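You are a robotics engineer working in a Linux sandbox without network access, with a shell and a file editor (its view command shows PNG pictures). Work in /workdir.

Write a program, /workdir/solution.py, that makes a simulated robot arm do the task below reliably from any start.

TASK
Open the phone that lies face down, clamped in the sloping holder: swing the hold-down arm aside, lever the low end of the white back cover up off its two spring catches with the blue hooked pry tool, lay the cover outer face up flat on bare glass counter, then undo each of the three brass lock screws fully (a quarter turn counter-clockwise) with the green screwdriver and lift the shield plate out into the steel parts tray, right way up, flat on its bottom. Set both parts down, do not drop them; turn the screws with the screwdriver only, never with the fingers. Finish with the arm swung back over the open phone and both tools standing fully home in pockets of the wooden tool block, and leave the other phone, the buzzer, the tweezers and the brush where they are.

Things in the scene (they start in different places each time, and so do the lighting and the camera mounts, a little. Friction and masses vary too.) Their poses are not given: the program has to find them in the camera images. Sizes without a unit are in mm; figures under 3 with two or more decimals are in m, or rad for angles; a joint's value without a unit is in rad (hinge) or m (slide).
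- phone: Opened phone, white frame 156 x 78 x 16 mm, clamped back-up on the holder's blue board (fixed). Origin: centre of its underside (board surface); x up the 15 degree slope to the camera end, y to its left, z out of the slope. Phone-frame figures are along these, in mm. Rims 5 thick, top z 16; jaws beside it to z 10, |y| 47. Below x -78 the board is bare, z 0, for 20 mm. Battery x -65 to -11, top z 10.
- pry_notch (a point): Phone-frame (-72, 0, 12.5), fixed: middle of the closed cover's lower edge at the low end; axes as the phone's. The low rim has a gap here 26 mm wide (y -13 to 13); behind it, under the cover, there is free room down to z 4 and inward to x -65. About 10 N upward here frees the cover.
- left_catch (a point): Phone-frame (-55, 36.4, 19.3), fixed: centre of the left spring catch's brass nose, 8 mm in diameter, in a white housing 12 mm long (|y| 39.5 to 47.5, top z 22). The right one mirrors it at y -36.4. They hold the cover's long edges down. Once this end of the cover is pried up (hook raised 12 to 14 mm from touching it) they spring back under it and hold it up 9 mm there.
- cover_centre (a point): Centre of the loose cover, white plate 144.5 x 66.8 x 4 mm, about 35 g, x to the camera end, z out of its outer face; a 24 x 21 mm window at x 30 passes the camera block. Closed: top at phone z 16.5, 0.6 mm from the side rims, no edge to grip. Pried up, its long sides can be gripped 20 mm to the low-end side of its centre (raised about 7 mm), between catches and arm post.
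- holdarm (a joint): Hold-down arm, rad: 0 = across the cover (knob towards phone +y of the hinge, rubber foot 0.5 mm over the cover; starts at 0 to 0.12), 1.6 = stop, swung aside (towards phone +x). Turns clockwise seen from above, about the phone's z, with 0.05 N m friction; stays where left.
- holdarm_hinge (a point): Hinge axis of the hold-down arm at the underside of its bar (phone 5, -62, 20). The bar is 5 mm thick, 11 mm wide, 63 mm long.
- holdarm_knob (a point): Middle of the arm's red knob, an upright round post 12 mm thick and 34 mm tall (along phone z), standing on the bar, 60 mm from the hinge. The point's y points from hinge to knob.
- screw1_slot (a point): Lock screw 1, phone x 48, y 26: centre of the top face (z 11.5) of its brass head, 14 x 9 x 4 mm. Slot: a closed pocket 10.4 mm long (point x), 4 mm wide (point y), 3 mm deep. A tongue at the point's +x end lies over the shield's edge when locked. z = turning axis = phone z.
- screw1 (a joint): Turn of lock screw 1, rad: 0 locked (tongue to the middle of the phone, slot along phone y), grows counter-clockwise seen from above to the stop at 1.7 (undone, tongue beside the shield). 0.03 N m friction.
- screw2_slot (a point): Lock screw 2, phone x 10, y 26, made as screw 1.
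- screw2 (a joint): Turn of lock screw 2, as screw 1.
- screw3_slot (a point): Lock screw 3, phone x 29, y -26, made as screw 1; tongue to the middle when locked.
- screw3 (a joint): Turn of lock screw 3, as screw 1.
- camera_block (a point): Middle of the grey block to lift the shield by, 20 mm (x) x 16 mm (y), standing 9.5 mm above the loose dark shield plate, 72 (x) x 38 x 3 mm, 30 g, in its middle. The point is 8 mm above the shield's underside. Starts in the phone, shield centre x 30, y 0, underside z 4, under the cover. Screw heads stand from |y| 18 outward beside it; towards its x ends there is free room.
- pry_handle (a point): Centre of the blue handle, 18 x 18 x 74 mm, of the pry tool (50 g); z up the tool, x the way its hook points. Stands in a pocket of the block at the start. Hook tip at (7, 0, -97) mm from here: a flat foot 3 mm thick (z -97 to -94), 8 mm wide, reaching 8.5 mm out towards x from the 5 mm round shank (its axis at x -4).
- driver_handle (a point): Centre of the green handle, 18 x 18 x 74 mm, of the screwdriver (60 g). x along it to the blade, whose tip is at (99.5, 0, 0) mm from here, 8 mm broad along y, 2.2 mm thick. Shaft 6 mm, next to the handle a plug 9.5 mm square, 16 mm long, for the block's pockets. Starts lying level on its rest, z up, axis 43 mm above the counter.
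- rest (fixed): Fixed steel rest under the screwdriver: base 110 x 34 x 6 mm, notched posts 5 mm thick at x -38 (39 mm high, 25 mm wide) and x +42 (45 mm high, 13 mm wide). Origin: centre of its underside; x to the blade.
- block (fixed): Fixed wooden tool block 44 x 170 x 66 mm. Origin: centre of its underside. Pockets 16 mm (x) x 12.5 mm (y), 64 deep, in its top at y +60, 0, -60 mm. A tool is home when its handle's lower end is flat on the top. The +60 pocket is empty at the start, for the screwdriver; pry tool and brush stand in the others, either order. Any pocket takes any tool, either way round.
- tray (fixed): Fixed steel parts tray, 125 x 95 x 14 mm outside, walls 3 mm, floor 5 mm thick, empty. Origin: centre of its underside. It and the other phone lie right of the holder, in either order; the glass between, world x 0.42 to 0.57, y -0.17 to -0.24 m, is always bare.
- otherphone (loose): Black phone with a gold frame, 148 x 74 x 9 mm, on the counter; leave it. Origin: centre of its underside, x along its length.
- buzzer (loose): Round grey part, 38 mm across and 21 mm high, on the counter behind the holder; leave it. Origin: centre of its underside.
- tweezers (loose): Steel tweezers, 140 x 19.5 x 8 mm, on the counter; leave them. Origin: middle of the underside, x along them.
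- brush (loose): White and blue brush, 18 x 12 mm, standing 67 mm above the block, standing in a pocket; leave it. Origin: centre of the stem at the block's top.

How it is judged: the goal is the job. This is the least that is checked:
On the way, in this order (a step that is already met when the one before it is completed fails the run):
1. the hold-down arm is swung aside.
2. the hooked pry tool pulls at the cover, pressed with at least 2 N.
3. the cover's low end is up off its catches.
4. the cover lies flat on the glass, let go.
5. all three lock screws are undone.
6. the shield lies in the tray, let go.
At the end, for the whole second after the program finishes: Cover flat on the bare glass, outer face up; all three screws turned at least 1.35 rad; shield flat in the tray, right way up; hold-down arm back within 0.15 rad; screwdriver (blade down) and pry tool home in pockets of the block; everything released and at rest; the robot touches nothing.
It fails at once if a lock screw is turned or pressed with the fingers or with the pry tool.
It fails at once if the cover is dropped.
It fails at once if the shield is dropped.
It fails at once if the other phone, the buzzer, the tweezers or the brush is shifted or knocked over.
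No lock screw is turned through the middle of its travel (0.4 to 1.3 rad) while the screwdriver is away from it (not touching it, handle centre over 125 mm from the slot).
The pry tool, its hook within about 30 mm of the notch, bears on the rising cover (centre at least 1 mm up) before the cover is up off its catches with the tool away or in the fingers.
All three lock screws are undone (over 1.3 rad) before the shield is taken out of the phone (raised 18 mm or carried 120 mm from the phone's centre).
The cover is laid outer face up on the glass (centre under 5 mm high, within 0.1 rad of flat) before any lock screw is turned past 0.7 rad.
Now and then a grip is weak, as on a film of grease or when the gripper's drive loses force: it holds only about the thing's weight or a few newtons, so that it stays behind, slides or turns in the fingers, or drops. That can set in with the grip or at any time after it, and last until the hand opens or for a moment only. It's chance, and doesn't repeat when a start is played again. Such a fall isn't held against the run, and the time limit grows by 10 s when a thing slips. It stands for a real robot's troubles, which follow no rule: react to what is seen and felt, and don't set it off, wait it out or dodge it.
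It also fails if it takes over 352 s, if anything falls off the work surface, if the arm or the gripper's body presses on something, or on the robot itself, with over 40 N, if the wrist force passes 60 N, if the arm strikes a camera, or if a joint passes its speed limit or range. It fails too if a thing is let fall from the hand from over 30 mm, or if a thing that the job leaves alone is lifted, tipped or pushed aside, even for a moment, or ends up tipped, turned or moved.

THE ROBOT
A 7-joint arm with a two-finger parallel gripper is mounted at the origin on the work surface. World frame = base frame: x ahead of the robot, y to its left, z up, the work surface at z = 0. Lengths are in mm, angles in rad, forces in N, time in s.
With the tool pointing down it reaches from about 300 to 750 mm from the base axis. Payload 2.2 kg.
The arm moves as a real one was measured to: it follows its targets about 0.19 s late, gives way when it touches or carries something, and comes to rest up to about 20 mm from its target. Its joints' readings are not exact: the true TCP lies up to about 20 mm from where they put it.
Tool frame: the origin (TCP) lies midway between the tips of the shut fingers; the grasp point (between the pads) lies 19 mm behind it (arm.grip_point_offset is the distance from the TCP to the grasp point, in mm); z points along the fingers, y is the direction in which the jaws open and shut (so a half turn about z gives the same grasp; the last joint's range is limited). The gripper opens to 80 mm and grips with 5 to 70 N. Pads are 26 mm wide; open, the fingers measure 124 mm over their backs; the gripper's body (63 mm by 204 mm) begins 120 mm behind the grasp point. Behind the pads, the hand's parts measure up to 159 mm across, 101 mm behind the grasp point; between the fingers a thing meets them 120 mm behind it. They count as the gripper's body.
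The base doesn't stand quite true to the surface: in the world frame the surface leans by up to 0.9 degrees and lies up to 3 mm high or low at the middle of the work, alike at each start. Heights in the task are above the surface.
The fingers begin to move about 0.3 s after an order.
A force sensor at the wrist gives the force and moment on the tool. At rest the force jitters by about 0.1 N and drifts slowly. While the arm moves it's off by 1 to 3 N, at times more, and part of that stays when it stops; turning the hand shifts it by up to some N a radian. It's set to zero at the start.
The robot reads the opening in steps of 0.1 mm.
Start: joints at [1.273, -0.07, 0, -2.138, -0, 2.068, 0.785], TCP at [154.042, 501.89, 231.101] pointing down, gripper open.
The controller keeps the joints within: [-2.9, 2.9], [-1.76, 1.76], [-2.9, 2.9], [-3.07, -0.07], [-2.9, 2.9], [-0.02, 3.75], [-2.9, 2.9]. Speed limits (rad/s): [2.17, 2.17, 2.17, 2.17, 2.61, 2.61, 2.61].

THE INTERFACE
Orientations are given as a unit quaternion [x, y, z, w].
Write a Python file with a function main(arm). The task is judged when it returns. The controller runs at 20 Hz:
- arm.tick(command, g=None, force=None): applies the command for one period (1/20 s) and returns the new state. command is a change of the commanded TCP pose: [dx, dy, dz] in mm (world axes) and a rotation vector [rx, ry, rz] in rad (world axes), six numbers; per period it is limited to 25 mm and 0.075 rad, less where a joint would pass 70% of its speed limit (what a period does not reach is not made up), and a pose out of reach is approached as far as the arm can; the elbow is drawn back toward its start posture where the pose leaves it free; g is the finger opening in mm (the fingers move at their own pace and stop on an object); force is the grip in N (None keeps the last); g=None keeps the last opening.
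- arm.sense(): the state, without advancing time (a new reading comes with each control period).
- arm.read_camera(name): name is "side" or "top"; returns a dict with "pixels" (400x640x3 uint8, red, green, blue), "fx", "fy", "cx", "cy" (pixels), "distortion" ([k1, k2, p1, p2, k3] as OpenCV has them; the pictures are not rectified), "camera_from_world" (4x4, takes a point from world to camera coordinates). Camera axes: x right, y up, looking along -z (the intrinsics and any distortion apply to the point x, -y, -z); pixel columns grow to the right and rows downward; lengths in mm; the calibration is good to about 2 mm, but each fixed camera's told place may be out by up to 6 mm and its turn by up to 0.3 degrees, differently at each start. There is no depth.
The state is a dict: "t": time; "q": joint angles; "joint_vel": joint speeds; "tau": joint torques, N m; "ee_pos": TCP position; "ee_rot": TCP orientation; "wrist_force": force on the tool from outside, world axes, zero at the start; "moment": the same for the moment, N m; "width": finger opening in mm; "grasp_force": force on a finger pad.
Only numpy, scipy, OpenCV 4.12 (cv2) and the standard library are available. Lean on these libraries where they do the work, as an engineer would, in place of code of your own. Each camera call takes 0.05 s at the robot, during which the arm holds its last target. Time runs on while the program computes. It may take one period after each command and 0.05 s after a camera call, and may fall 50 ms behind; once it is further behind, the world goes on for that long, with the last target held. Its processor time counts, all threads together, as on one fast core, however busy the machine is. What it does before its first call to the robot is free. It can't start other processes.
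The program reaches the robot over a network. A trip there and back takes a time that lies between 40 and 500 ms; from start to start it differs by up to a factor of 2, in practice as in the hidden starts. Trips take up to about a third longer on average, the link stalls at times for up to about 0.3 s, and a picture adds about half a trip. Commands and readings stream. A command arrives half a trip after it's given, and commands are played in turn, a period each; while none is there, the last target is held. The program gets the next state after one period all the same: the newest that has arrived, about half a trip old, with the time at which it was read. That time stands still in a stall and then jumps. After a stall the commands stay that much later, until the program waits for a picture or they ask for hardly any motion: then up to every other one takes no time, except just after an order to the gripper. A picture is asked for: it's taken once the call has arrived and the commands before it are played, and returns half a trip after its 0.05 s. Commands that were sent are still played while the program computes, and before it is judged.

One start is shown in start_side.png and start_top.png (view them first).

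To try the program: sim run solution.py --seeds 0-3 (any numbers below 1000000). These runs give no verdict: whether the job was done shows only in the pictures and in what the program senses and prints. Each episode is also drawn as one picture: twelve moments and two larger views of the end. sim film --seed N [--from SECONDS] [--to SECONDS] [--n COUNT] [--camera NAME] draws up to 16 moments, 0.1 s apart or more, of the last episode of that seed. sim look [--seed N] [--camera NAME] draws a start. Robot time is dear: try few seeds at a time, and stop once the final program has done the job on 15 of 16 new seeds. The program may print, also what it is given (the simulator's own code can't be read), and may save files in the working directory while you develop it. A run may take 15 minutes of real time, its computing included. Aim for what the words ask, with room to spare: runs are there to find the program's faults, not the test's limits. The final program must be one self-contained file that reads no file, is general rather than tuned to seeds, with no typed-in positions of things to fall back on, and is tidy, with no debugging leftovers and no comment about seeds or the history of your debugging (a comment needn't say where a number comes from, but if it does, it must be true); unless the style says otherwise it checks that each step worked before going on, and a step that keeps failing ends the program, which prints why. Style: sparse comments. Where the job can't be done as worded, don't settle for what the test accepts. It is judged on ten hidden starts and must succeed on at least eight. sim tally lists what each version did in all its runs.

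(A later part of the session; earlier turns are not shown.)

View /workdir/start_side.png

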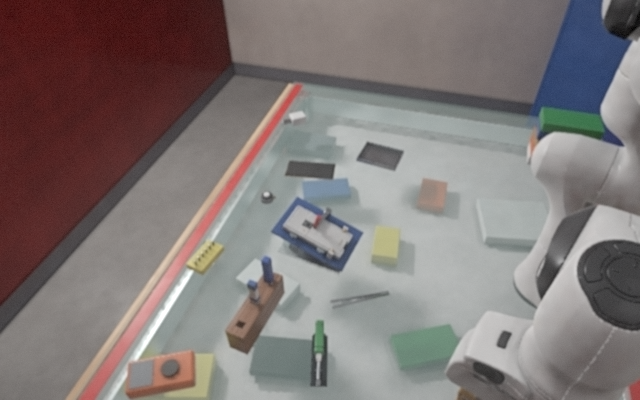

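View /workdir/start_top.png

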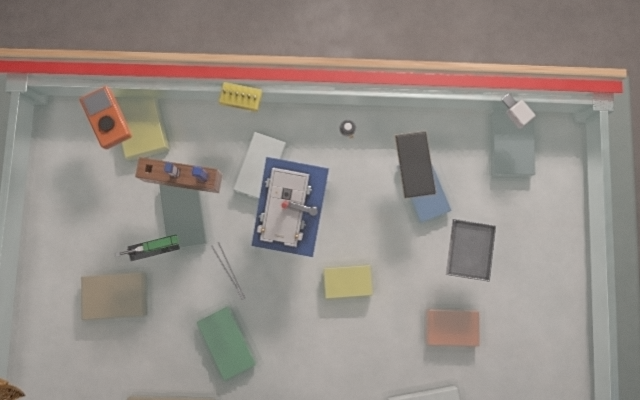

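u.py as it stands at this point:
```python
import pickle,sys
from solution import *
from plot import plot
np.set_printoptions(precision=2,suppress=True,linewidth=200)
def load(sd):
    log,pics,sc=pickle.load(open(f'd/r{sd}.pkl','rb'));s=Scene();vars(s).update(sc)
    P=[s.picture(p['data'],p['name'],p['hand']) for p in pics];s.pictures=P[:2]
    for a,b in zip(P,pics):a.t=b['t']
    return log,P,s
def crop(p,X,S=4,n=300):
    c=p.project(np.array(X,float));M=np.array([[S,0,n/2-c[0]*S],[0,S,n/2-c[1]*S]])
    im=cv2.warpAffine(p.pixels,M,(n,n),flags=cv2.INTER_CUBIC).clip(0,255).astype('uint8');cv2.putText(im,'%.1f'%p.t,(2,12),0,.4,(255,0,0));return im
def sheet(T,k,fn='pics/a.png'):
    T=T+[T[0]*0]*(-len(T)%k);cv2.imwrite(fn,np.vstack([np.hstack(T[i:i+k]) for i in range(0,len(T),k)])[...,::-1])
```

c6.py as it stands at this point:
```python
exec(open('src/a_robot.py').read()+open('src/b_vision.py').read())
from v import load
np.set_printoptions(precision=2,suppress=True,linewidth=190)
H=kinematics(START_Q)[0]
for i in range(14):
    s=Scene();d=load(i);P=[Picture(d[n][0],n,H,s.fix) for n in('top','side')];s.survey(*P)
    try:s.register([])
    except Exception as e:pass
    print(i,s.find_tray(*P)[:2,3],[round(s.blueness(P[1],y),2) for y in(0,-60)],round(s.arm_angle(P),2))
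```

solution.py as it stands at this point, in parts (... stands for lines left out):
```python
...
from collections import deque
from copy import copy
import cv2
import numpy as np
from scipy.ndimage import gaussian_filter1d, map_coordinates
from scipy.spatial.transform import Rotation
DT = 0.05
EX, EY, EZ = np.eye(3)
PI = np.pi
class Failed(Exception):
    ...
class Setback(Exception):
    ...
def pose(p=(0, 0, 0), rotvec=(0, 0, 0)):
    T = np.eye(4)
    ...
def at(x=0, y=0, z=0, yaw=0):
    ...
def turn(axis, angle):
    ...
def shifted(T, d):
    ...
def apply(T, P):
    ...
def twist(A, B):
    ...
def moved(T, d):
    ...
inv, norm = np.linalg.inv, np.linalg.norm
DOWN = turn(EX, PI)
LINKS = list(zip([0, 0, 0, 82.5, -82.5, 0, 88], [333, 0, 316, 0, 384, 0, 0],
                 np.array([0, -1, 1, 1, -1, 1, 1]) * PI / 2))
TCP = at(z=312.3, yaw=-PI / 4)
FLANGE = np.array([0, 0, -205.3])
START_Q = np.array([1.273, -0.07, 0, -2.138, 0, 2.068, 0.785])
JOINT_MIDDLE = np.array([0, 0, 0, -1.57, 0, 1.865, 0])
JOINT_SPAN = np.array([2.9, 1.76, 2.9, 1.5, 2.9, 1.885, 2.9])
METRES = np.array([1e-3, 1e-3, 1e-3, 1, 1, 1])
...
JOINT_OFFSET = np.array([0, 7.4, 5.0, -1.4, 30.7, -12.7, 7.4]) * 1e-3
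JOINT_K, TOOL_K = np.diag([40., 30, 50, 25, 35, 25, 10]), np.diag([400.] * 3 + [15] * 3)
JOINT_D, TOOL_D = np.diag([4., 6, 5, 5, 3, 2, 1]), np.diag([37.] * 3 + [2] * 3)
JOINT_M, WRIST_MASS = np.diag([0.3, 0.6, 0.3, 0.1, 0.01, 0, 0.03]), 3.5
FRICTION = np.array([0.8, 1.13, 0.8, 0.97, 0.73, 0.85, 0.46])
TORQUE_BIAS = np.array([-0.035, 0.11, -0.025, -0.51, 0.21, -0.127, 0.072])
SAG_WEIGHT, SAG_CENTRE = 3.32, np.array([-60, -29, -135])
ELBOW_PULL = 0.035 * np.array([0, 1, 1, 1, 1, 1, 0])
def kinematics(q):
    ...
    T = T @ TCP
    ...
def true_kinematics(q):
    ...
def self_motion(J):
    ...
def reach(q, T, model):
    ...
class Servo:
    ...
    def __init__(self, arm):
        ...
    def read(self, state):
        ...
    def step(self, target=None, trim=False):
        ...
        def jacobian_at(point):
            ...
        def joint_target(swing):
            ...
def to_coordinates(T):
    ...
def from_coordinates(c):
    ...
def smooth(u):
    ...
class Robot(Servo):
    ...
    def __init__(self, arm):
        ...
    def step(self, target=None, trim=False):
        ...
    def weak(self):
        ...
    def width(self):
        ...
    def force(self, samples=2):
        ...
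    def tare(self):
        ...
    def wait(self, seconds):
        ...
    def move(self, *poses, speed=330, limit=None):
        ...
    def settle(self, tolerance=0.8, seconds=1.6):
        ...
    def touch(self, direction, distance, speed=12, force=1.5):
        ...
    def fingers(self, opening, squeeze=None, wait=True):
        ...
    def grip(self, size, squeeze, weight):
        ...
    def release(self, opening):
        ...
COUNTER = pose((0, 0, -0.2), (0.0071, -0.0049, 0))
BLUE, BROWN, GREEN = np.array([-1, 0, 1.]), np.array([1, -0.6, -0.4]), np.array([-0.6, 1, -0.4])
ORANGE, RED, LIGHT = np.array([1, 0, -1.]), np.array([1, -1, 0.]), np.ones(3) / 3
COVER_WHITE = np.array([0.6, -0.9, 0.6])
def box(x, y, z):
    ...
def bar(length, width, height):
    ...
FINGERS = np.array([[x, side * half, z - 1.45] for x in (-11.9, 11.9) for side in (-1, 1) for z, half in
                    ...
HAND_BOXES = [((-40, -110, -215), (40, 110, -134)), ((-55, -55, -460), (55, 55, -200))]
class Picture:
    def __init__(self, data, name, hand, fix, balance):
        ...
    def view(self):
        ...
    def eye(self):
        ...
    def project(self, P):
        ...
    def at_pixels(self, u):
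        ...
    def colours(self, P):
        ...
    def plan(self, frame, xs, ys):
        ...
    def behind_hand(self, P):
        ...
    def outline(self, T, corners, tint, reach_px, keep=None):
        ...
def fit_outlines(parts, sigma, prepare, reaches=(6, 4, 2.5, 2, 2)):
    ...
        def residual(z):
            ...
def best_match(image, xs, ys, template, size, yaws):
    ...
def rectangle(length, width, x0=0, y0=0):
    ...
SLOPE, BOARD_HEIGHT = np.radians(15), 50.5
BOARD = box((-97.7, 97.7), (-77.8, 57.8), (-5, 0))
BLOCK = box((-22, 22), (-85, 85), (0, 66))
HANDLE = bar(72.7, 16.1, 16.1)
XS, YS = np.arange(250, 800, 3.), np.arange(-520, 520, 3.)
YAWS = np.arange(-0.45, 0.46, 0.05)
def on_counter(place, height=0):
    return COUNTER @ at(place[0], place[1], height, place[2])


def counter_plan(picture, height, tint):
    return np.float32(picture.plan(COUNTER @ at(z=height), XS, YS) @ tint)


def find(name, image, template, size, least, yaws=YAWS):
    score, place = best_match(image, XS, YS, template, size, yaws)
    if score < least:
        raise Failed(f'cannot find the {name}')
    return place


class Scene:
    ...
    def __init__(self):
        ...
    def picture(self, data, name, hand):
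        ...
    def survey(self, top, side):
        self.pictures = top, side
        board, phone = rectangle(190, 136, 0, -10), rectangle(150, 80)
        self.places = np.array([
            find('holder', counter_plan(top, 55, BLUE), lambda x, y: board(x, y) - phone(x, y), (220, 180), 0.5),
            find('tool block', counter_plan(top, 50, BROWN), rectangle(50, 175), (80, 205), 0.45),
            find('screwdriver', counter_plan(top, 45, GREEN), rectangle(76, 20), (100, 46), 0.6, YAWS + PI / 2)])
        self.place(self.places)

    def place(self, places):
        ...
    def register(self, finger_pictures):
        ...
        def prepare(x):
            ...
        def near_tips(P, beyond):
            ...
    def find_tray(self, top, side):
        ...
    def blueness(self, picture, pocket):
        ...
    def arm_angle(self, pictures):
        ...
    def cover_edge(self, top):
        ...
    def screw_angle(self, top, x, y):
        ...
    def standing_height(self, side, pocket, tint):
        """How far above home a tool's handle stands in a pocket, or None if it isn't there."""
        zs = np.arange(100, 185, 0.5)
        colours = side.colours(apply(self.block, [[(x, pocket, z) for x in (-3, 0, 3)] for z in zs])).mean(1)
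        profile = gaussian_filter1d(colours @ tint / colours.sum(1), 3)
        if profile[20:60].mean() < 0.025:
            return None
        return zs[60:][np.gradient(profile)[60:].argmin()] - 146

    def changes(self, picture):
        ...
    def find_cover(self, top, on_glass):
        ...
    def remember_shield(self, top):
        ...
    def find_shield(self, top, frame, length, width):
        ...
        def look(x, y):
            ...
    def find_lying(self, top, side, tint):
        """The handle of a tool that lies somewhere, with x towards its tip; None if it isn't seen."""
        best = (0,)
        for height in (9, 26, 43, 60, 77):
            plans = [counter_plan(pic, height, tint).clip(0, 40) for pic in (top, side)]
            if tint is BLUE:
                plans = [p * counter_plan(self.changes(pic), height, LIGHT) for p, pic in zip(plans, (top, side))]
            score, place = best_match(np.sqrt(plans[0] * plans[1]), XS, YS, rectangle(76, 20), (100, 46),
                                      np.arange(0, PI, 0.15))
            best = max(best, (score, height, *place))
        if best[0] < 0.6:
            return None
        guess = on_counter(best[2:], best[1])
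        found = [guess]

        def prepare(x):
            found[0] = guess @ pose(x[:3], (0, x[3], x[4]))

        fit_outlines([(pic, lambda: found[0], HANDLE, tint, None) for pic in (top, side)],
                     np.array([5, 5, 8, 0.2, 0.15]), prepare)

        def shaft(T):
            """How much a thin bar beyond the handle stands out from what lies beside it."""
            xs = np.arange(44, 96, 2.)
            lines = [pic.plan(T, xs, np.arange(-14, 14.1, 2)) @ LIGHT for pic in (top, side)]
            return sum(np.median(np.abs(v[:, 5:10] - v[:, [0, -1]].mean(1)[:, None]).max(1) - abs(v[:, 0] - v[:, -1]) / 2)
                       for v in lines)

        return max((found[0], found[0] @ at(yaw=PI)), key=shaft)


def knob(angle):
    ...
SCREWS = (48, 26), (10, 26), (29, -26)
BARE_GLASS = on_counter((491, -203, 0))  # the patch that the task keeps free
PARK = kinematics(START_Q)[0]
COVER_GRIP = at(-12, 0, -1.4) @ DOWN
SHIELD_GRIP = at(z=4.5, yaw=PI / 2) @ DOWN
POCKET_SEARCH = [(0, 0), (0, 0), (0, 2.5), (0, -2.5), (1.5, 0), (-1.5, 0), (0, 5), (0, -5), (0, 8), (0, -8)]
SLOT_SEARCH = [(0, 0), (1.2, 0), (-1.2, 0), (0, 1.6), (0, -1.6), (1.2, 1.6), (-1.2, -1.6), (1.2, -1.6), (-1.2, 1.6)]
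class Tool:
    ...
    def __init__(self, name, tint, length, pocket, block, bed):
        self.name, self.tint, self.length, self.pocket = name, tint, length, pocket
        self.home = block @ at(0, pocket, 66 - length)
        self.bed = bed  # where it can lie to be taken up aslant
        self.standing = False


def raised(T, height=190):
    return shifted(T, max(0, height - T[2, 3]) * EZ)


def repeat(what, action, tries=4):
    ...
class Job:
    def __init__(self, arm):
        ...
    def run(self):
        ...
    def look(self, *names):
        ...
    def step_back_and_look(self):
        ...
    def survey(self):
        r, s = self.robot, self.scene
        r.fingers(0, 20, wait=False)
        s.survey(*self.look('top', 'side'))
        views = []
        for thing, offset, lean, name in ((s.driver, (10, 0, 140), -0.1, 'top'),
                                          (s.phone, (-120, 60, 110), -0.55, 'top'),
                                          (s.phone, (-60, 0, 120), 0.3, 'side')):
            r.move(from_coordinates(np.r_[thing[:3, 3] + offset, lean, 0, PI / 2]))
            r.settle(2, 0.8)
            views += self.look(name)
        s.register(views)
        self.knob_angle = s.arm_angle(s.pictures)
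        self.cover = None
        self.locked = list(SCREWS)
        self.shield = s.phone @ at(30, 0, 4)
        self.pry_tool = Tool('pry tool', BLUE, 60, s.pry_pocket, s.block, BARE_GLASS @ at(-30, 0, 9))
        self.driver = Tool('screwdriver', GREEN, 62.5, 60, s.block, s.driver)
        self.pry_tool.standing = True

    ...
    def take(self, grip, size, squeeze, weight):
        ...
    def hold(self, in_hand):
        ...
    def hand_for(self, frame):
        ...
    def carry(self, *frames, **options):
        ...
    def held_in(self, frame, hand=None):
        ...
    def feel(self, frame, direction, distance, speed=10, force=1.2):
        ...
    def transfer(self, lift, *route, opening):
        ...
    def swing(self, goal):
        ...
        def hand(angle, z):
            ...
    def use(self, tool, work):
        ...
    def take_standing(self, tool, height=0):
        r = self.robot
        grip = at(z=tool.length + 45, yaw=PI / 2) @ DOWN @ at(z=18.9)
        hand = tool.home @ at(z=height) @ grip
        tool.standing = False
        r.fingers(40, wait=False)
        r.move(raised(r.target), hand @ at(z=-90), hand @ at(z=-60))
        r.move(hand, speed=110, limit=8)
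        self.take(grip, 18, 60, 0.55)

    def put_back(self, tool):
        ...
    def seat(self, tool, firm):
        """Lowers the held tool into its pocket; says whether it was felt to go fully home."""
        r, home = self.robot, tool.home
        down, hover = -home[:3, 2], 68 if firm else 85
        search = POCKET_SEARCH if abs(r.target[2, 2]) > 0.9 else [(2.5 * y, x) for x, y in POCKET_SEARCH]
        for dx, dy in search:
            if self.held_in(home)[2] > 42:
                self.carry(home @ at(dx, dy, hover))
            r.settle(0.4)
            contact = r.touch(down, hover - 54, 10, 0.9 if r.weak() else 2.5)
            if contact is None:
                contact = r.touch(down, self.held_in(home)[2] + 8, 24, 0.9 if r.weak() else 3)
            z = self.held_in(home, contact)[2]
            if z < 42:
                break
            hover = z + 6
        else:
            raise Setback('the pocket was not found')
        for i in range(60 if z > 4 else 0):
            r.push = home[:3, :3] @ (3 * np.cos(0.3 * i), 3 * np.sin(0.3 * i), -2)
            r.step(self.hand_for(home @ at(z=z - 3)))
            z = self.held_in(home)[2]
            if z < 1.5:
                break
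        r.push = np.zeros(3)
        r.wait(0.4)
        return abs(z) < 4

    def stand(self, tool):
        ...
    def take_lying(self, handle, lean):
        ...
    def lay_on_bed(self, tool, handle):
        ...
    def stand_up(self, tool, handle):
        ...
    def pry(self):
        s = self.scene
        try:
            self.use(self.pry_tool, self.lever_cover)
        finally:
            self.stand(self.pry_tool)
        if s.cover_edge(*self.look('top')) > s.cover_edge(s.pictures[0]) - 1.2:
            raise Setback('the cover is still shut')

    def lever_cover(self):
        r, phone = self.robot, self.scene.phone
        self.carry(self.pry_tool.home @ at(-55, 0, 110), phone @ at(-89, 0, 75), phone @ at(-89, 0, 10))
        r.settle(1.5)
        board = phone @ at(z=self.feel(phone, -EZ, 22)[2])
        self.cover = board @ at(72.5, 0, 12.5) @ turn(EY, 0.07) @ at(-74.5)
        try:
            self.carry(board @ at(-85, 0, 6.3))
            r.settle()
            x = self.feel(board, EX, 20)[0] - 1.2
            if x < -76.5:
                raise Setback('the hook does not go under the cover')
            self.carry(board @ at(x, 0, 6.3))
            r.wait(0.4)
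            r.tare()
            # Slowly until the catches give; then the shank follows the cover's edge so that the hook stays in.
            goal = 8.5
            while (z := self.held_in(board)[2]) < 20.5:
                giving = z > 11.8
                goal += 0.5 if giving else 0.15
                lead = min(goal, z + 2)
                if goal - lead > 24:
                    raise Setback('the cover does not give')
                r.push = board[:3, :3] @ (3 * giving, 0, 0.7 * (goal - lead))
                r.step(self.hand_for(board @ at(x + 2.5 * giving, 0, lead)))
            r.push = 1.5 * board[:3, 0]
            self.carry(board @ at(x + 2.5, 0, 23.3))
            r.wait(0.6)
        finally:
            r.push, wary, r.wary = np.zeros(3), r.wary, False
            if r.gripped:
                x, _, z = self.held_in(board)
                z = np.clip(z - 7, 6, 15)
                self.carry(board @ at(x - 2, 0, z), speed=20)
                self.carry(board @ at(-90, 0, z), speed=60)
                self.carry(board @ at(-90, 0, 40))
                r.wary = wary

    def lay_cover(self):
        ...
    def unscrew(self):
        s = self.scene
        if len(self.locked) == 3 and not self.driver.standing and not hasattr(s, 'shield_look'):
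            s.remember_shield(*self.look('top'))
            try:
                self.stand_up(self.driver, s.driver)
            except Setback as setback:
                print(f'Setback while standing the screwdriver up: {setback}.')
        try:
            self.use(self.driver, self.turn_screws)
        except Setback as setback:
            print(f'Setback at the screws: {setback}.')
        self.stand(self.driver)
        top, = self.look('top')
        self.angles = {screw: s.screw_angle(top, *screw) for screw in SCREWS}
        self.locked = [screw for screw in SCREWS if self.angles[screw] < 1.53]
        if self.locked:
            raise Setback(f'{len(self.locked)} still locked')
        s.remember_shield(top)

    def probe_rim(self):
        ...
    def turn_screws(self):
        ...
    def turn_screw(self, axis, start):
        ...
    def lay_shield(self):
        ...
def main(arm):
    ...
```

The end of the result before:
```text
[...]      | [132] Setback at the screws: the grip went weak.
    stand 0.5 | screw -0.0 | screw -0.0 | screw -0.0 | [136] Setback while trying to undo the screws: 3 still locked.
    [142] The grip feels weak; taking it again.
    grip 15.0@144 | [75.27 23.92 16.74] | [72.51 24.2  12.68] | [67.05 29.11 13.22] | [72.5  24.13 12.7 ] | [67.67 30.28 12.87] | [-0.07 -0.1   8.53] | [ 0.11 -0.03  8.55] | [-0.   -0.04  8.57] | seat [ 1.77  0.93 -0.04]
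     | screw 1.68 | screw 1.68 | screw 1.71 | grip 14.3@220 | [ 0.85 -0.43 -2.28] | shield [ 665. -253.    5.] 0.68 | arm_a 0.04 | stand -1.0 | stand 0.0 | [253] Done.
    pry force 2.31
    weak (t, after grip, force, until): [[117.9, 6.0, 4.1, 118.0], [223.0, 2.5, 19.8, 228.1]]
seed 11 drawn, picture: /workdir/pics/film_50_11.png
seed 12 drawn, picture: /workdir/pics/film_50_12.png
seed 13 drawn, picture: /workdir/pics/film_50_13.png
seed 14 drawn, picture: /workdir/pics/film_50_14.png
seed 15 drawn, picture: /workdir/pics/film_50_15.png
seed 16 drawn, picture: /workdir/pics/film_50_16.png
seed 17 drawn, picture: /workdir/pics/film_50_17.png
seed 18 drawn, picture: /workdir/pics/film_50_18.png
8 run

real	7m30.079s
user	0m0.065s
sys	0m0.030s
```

```bash
cd /workdir; cat > c8.py <<'E'
from u import *
import solution
f0=solution.fit_outlines
def f(*a,**k):
    o=f0(*a,**k);print([(len(r),int((abs(r)<.8).sum()),round(float(np.median(abs(r))),2) if len(r) else 0) for r in o[1]],o[0][:12]*np.tile([1,1,1,1e3,1e3,1e3],2));return o
solution.fit_outlines=f
for sd in sys.argv[1:]:
    log,pics,sc=pickle.load(open(f'd/r{sd}.pkl','rb'));s=Scene();P=[s.picture(p['data'],p['name'],p['hand']) for p in pics[:5]];s.survey(*P[:2]);print(sd,end=' ')
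    try:s.register(P[2:])
    except Failed as e:print(e)
E
python3 c8.py 15 2 5 9 10 11 12 13 14 16 17 18
python3 - <<'E'
from u import *
T=[]
for sd in(15,16):
    log,P,s=load(sd);T+=[crop(p,apply(p.hand,[0,0,-40]),3.5) for p in P[2:5]]+[crop(P[1],s.block[:3,3]+(0,0,80),3.5),crop(P[-1],s.block[:3,3]+(0,0,80),3.5)]
for sd in(12,11,18,17,16):
    log,P,s=load(sd);T+=[crop(p,apply(s.phone,[-70,0,16]),9) for p in(P[0],P[7])]
sheet(T,5)
log,P,s=load(2);home=s.block@at(0,60,3.5)
L=[l for l in log if '<seat<g<stand_up' in l['tag']]
for l in L[::5]:print(l['t'],l['tag'][5:16],apply(inv(home)@l['P'],l['tip']),apply(inv(home)@l['T'],l['tip']),l['wrist_force']-l['zero'])
E
```

View /workdir/pics/a.png

```text
15 [(150, 150, 0.08), (33, 18, 0.57), (44, 42, 0.22), (93, 85, 0.13), (9, 4, 0.91), (38, 33, 0.25), (25, 22, 0.35), (30, 30, 0.17), (22, 20, 0.34)] [-0.75 -0.39  1.68  0.27  1.33  1.3   1.46 -2.26 -0.66 -1.58 -0.93  2.18]
the pictures do not agree with the model of the scene
2 [(151, 151, 0.09), (105, 105, 0.11), (44, 39, 0.16), (94, 90, 0.08), (100, 99, 0.17), (35, 33, 0.28), (24, 24, 0.22), (30, 30, 0.19), (30, 29, 0.19)] [-0.72  3.2   0.97  2.45  0.57 -0.06 -4.63 -2.22 -1.54 -1.39  4.59  1.19]
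5 [(152, 152, 0.07), (104, 100, 0.11), (44, 44, 0.25), (112, 111, 0.15), (97, 94, 0.16), (35, 26, 0.39), (22, 21, 0.26), (30, 30, 0.17), (16, 11, 0.38)] [-0.17 -0.32 -1.73 -0.78  0.02 -2.46  0.83 -0.41 -3.02 -0.56  1.24  2.13]
9 [(151, 151, 0.07), (101, 94, 0.1), (44, 41, 0.28), (94, 92, 0.1), (100, 93, 0.24), (36, 35, 0.21), (24, 24, 0.2), (30, 29, 0.19), (28, 27, 0.3)] [-1.24  3.47 -0.28  2.68  1.08 -2.43 -1.09 -5.17 -3.91 -4.07  2.59  3.13]
10 [(150, 150, 0.08), (105, 105, 0.07), (43, 43, 0.25), (92, 89, 0.11), (96, 91, 0.13), (36, 31, 0.43), (25, 23, 0.14), (29, 29, 0.13), (32, 30, 0.24)] [ 0.68  0.13 -0.86  0.17  0.15 -1.2  -0.22 -4.42 -0.89 -2.18  1.37  1.9 ]
11 [(150, 148, 0.1), (103, 101, 0.12), (43, 35, 0.33), (92, 92, 0.09), (100, 97, 0.12), (36, 36, 0.22), (24, 15, 0.49), (30, 30, 0.12), (28, 27, 0.16)] [ 0.05 -4.44  0.14 -2.18 -0.08  0.68 -2.63  1.05 -1.62  1.19  2.1   1.21]
12 [(152, 152, 0.09), (103, 96, 0.1), (44, 44, 0.2), (113, 111, 0.15), (97, 92, 0.11), (37, 27, 0.48), (25, 25, 0.23), (30, 30, 0.14), (18, 9, 0.74)] [-1.56 -0.16 -1.37 -0.07  0.56 -2.37 -0.09 -1.48  1.95  0.38  2.11  3.98]
13 [(150, 150, 0.08), (103, 101, 0.1), (44, 44, 0.25), (101, 98, 0.12), (97, 92, 0.15), (35, 28, 0.36), (24, 24, 0.37), (30, 30, 0.18), (23, 17, 0.44)] [-1.17  1.7   1.88  1.85  1.22 -0.41  1.99 -0.47 -1.22 -0.49 -0.91  2.9 ]
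14 [(153, 153, 0.09), (106, 105, 0.11), (44, 44, 0.26), (98, 96, 0.1), (103, 97, 0.19), (38, 22, 0.27), (25, 20, 0.41), (30, 30, 0.09), (24, 22, 0.27)] [-2.53 -2.08  1.37 -0.46  1.85  1.34 -1.24 -0.35 -1.8   0.73  0.85  1.7 ]
16 [(152, 152, 0.08), (102, 94, 0.09), (43, 43, 0.22), (101, 98, 0.11), (100, 97, 0.1), (38, 31, 0.47), (24, 20, 0.3), (29, 29, 0.22), (23, 23, 0.38)] [ 2.96 -2.08  1.02 -0.84 -1.53 -0.11 -1.36  2.57 -1.88  2.64  2.1   2.68]
17 [(149, 147, 0.09), (106, 106, 0.1), (44, 43, 0.29), (96, 94, 0.08), (102, 95, 0.16), (38, 33, 0.3), (25, 21, 0.3), (30, 30, 0.13), (36, 29, 0.29)] [-3.36 -4.02 -0.95 -1.92  2.36  0.08  0.56  0.44  0.01  2.18  0.16  1.51]
18 [(150, 150, 0.08), (104, 94, 0.11), (42, 41, 0.22), (96, 84, 0.13), (99, 94, 0.15), (39, 23, 0.73), (23, 21, 0.21), (30, 30, 0.2), (17, 11, 0.38)] [-1.5   0.25 -3.33  0.17  0.53  0.27 -0.77 -3.74 -0.81 -2.36  0.71  0.59]
94.7833 move<carry< [ -0.74   0.82 100.06] [-0.    0.   99.81] [-2.73  1.91 -0.98]
95.05 move<carry< [  0.47   0.51 100.96] [-0.    0.   82.18] [-2.88  2.07 -0.43]
95.3 move<carry< [ 0.59  0.04 99.82] [-0.    0.   68.01] [-3.14  1.71  0.51]
95.5667 settle<seat [-0.54 -0.69 74.67] [-0.  0. 68.] [-2.34  2.46 -1.1 ]
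95.8083 settle<seat [-0.21 -0.39 65.55] [-0.  0. 68.] [-3.11  1.94 -0.8 ]
96.0667 settle<seat [ 0.73  0.33 67.32] [-0.  0. 68.] [-2.96  1.85 -0.53]
96.3083 settle<seat [ 0.93  0.5  68.  ] [-0.  0. 68.] [-2.8   1.8  -0.32]
96.5583 settle<seat [ 0.58  0.24 68.95] [-0.  0. 68.] [-2.92  1.98 -0.37]
96.8083 settle<seat [ 0.12 -0.08 69.01] [-0.  0. 68.] [-2.78  2.07 -0.4 ]
97.0583 touch<seat< [ 0.06 -0.18 69.  ] [-0.01  0.01 67.62] [-0.12  0.04 -0.1 ]
97.3167 touch<seat< [ 0.02 -0.2  68.92] [-0.02  0.07 65.25] [-0.07  0.09 -0.03]
97.5333 touch<seat< [-0.17 -0.25 68.31] [-0.01  0.15 62.75] [-0.04  0.18 -0.01]
97.8083 touch<seat< [-0.51 -0.18 65.23] [ 0.11  0.24 60.25] [-0.08 -0.01  0.11]
98.0667 touch<seat< [-0.47 -0.03 62.61] [ 0.29  0.28 57.75] [ 0.22  0.13 -0.02]
98.3 touch<seat< [-0.3   0.03 60.29] [ 0.43  0.28 55.25] [-0.01  0.33  0.38]
98.5417 touch<seat< [-0.12  0.05 57.87] [ 0.51  0.26 52.75] [-0.09  0.42  0.5 ]
98.8083 touch<seat< [ 0.03  0.06 55.19] [ 0.52  0.24 50.25] [-0.19  0.01  0.38]
99.0583 touch<seat< [ 0.1   0.04 52.69] [ 0.51  0.22 53.4 ] [-0.26  0.05  0.09]
99.3167 touch<seat< [ 0.09  0.02 50.1 ] [ 0.65  0.29 48.3 ] [-0.04 -0.04  0.36]
99.5667 touch<seat< [ 0.47  0.26 50.21] [ 0.74  0.33 42.3 ] [-0.04  0.2  -0.12]
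99.7917 touch<seat< [ 0.5   0.33 47.62] [ 0.75  0.3  36.3 ] [-0.07  0.3  -0.01]
100.0583 touch<seat< [ 0.32  0.08 41.37] [ 0.78  0.31 30.3 ] [0.31 0.24 0.1 ]
100.3083 touch<seat< [ 0.32  0.06 35.07] [ 0.85  0.36 24.3 ] [-0.06 -0.25 -0.29]
100.5667 touch<seat< [ 0.44  0.12 28.92] [ 0.89  0.42 18.3 ] [ 0.1   0.42 -0.08]
100.8167 touch<seat< [ 0.52  0.19 22.94] [ 0.91  0.44 12.3 ] [ 0.27 -0.03  0.15]
101.0417 touch<seat< [ 0.58  0.22 17.52] [0.9  0.45 6.3 ] [-0.13  0.16  0.17]
101.3 touch<seat< [ 0.6   0.28 11.34] [0.87 0.44 0.3 ] [ 0.31 -0.4   0.29]
101.5667 touch<seat< [0.63 0.27 4.95] [ 0.84  0.42 -5.7 ] [-0.18  0.1  -0.6 ]
101.8167 touch<seat< [ 0.6   0.29 -1.06] [  0.81   0.4  -11.7 ] [ 0.25 -0.19 -0.22]
102.0583 touch<seat< [ 3.13  1.02 -2.21] [  0.74   0.38 -12.49] [-1.39 -0.94  3.14]
102.3 wait<seat<g [ 4.85  1.12 -2.2 ] [ 0.74  0.38 -2.21] [-1.74 -1.05  4.59]
```

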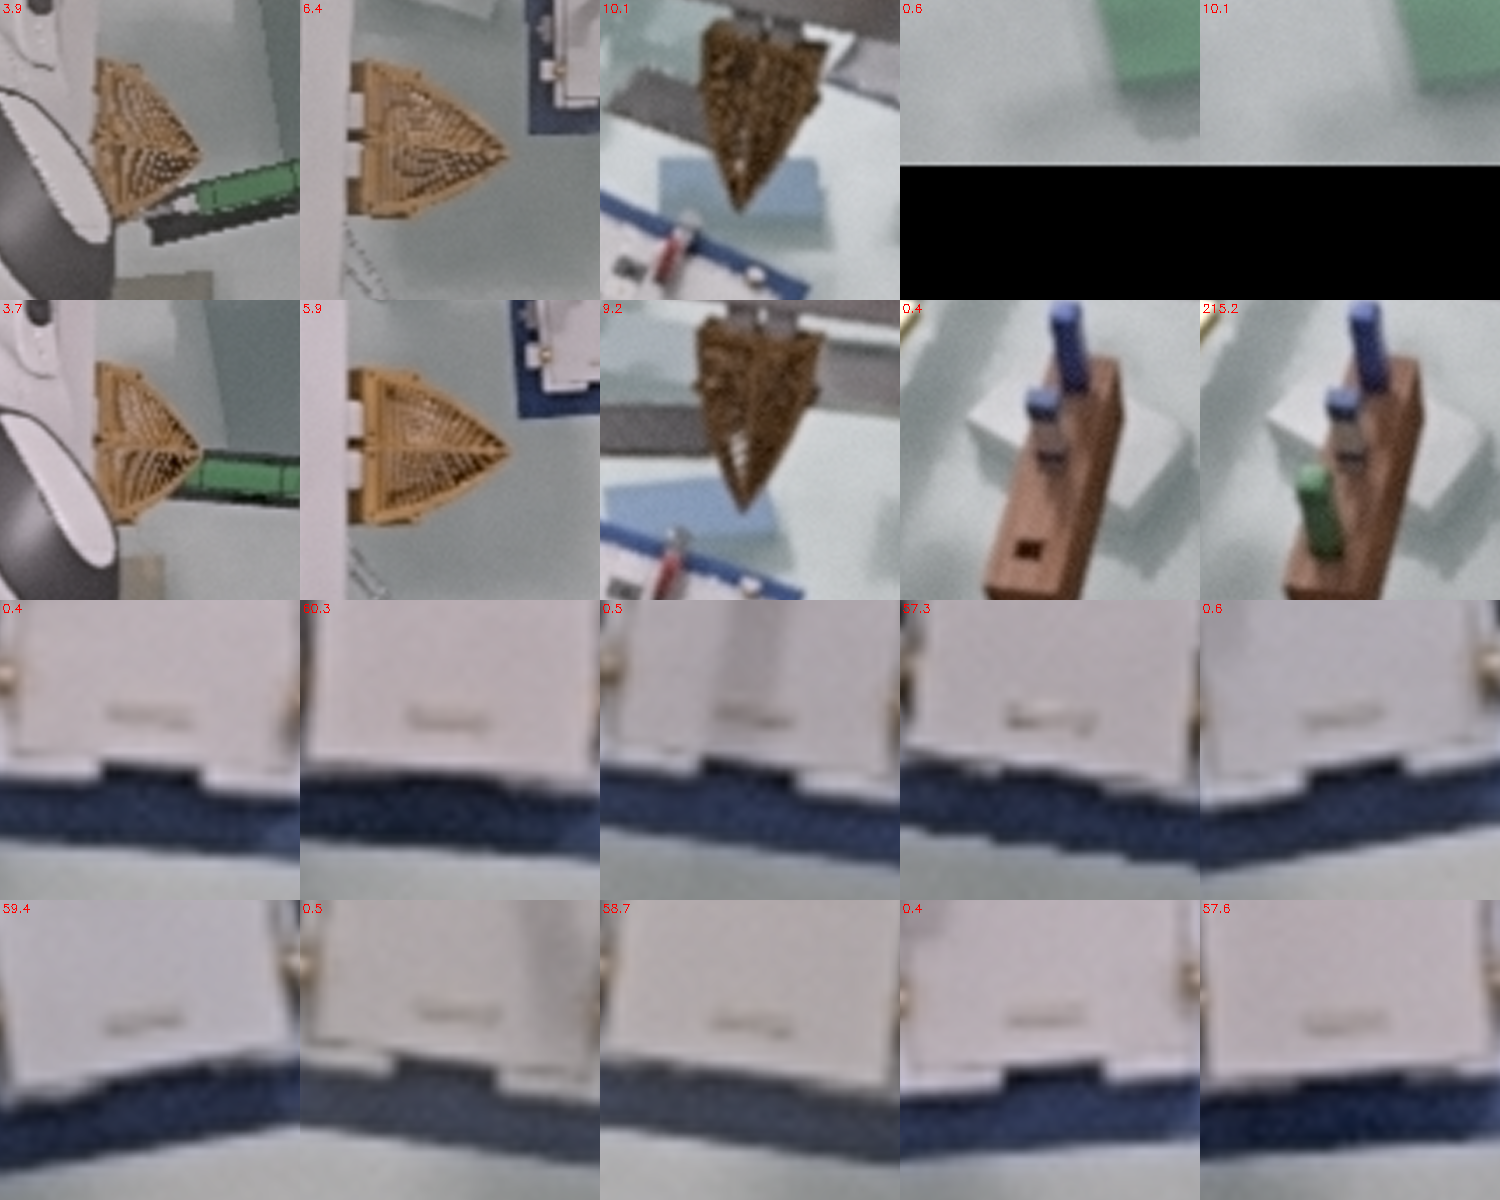

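```bash
cd /workdir; python3 - <<'E'
s=open('src/b_vision.py').read()
s=s.replace('''def find(name,''','''def joint_plan(pictures, height, tint):
    """A tint that both cameras see at the same place, which rules out things under the glass."""
    top, side = (counter_plan(picture, height, tint).clip(0) for picture in pictures)
    return np.sqrt(top * side)


def find(name,''')
a=s.index("        self.places = np.array([");b=s.index("        self.place(self.places)")
s=s[:a]+'''        holder = find('holder', counter_plan(top, 55, BLUE), lambda x, y: board(x, y) - phone(x, y), (220, 180), 0.5)
        left = YS > holder[1] + 70
        block = find('tool block', joint_plan(self.pictures, 55, BROWN) * left, rectangle(48, 174), (80, 205), 0.45)
        driver = find('screwdriver', joint_plan(self.pictures, 45, GREEN) * left, rectangle(76, 20), (100, 46), 0.6,
                      YAWS + PI / 2)
        self.places = np.array([holder, block, driver])
'''+s[b:]
s=s.replace("""        if profile[20:60].mean() < 0.025:
            return None
        return zs[60:][np.gradient(profile)[60:].argmin()] - 146
""","""        level = profile[20:60].mean()
        if level < 0.025:
            return None
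        return zs[60:][np.argmax(np.r_[profile[60:-1] < 0.3 * level, True])] - 147
""")
s=s.replace("""            plans = [counter_plan(pic, height, tint).clip(0, 40) for pic in (top, side)]
            if tint is BLUE:
                plans = [p * counter_plan(self.changes(pic), height, LIGHT) for p, pic in zip(plans, (top, side))]
            score, place = best_match(np.sqrt(plans[0] * plans[1]), XS, YS, rectangle(76, 20), (100, 46),
                                      np.arange(0, PI, 0.15))
""","""            image = joint_plan((top, side), height, tint).clip(0, 40)
            if tint is BLUE:  # like the holder's board
                image *= joint_plan(changes, height, LIGHT)
            score, place = best_match(image, XS, YS, rectangle(76, 20), (100, 46), np.arange(0, PI, 0.15))
""").replace("        best = (0,)\n","        best, changes = (0,), (self.changes(top), self.changes(side))\n")
open('src/b_vision.py','w').write(s)

s=open('src/c_task.py').read()
s=s.replace("""            contact = r.touch(down, hover - 54, 10, 0.9 if r.weak() else 2.5)
            if contact is None:
                contact = r.touch(down, self.held_in(home)[2] + 8, 24, 0.9 if r.weak() else 3)
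""","""            for depth, speed in ((54, 10), (12, 26), (-8, 11)):
                contact = r.touch(down, self.held_in(home)[2] - depth, speed, 0.9 if r.weak() else 2.5)
                if contact is not None:
                    break
""")
s=s.replace("""        s = self.scene
        try:
            self.use(self.pry_tool, self.lever_cover)
        finally:
            self.stand(self.pry_tool)
        if s.cover_edge(*self.look('top')) > s.cover_edge(s.pictures[0]) - 1.2:
            raise Setback('the cover is still shut')
""","""        s = self.scene
        pull = self.use(self.pry_tool, self.lever_cover)
        self.stand(self.pry_tool)
        if pull < 1.5 and s.cover_edge(*self.look('top')) > s.cover_edge(s.pictures[0]) - 1:
            raise Setback('the cover is still shut')
""")
s=s.replace("            work()\n","            return work()\n")
s=s.replace("    def lever_cover(self):\n",'    def lever_cover(self):\n        """Returns the force at which the catches gave."""\n')
s=s.replace("            goal = 8.5\n","            goal, pull = 8.5, 0\n").replace("""0, lead)))
""","""0, lead)))
                pull = max(pull, -r.force(4) @ board[:3, 2])
""").replace("            r.wait(0.6)\n","            r.wait(0.6)\n            return pull\n")
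s=s.replace("""            if x < -76.5:
""","""            if x < -76.5:
                self.pry_tool.turn_round()
""")
s=s.replace("""        self.standing = False


def raised""","""        self.standing = False
        self.grip = at(z=length + 45, yaw=PI / 2) @ DOWN @ at(z=18.9)

    def turn_round(self):
        self.home, self.grip = self.home @ at(yaw=PI), at(yaw=PI) @ self.grip


def raised""")
s=s.replace("""                self.pry_tool.turn_round()
""","""                backwards = True
""").replace("        try:\n            self.carry(board @ at(-85","        try:\n            self.carry(board @ at(-85")
s=s.replace("""        grip = at(z=tool.length + 45, yaw=PI / 2) @ DOWN @ at(z=18.9)
        hand = tool.home @ at(z=height) @ grip
""","""        hand = tool.home @ at(z=height) @ tool.grip
""").replace("""        r.move(hand, speed=110, limit=8)
        self.take(grip,""","""        r.move(hand, speed=110, limit=8)
        self.take(tool.grip,""")
s=s.replace("""                backwards = True
                raise Setback('the hook does not go under the cover')""","""                self.hook_backwards = True
                raise Setback('the hook does not go under the cover')""")
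s=s.replace("""        s = self.scene
        pull = self.use(""","""        s = self.scene
        if self.hook_backwards:
            self.pry_tool.turn_round()
            self.hook_backwards = False
        pull = self.use(""").replace("        self.cover = None\n","        self.cover, self.hook_backwards = None, False\n")
open('src/c_task.py','w').write(s)
E
cat src/a_robot.py src/b_vision.py src/c_task.py > solution.py
cat > c9.py <<'E'
from u import *
import solution,glob,v
f0=solution.best_match
def f(*a):
    o=f0(*a);print('%.2f'%o[0],o[1],end=' ');return o
solution.best_match=f
for sd in range(19):
    log,pics,sc=pickle.load(open(f'd/r{sd}.pkl','rb'));s=Scene();P=[s.picture(p['data'],p['name'],p['hand']) for p in pics];print(sd,end=' ');s.survey(*P[:2]);s.register(P[2:5])
    print(s.standing_height(P[1],s.pry_pocket,BLUE),s.standing_height(P[1],60,GREEN),[s.standing_height(P[-1],*k) for k in((s.pry_pocket,BLUE),(60,GREEN))])
E
python3 c9.py | sed 's/np.float64//g'
```

```text
0 0.80 [562.   -7.    0.1] 0.75 [574.   281.     0.05] 0.88 [448.   296.     1.42] 0.53 [ 664.   -250.     -0.15] 5.5 None [(5.0), None]
1 0.78 [589.     8.    -0.05] 0.70 [595.  269.   -0.1] 0.89 [445.   314.     1.77] 0.47 [ 502.   -364.      0.05] 2.0 None [(2.0), (4.5)]
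2 0.77 [565.    41.     0.05] 0.73 [586.   266.    -0.05] 0.90 [478.   308.     1.97] 0.57 [ 667.  -244.     0.1] 4.5 None [(4.0), (7.5)]
3 0.81 [556.    35.    -0.15] 0.77 [598. 260.  -0.] 0.91 [439.   275.     1.67] 0.48 [ 667.   -262.      0.05] 3.5 None [(3.5), (4.0)]
4 0.80 [565.    47.     0.05] 0.71 [592.  263.    0.1] 0.89 [448.   269.     1.62] 0.55 [ 664.  -256.     0.2] 5.0 None [(4.5), (6.5)]
5 0.81 [586.    20.    -0.15] 0.70 [583.   263.     0.05] 0.91 [469.   266.     1.87] 0.65 [ 457. -361.   -0.] 1.5 None [(1.5), (4.5)]
6 0.76 [559.   11.    0.2] 0.75 [610. 248.  -0.] 0.92 [430.   287.     1.62] 0.64 [ 475.   -367.     -0.05] 4.0 None [(3.5), (4.0)]
7 0.78 [589.    35.    -0.05] 0.74 [586. 257.  -0.] 0.92 [448.   263.     1.62] 0.63 [ 481.  -370.    -0.2] 5.0 None [(5.0), (4.0)]
8 0.77 [598.     5.     0.15] 0.76 [586.   251.     0.05] 0.91 [430.   272.     1.32] 0.52 [ 658.   -262.     -0.15] 6.0 None [(5.5), (7.5)]
9 0.79 [565.   29.    0.1] 0.73 [580.  248.    0.1] 0.89 [478.   317.     1.87] 0.61 [ 460. -373.   -0.] 3.5 None [(3.5), (4.5)]
10 0.81 [553.  38.  -0.] 0.72 [589.   269.     0.05] 0.90 [430.   314.     1.42] 0.67 [ 487.   -379.      0.15] 6.0 None [(6.0), (8.0)]
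11 0.80 [562.    26.    -0.15] 0.73 [592.   272.    -0.15] 0.86 [448.   284.     1.72] 0.43 [ 667.   -247.     -0.15] 7.5 None [(8.5), (9.0)]
12 0.78 [595.     5.    -0.05] 0.70 [598.  254.   -0.1] 0.91 [475.   308.     1.92] 0.44 [ 658.  -259.     0.1] 2.0 None [(2.5), (3.5)]
13 0.78 [595.    41.    -0.15] 0.72 [613.   251.     0.05] 0.88 [478.   290.     1.97] 0.63 [ 460.  -379.     0.1] 2.5 None [(3.0), (5.0)]
14 0.79 [559.    38.     0.05] 0.69 [574. 275.  -0.] 0.91 [433.   287.     1.22] 0.62 [ 457.  -358.     0.2] 2.5 None [(1.5), (2.0)]
15 0.73 [586.    14.     0.05] 0.70 [613.   272.    -0.15] 0.89 [448.   311.     1.82] 0.58 [ 493.   -376.     -0.15] 2.0 None [(2.0), None]
16 0.80 [562.   -10.     0.05] 0.74 [604.   248.     0.05] 0.89 [445.   275.     1.52] 0.59 [ 484.  -382.     0.1] 0.5 None [(0.5), (2.0)]
17 0.78 [544.   29.   -0.1] 0.73 [598.   257.     0.05] 0.89 [451.   284.     1.87] 0.68 [ 499.   -373.      0.05] 2.5 None [(3.0), (6.0)]
18 0.79 [583.    8.    0.2] 0.69 [604. 287.  -0.] 0.92 [448.   266.     1.27] 0.50 [ 667. -253.   -0.] 0.0 None [(0.0), (4.0)]
```

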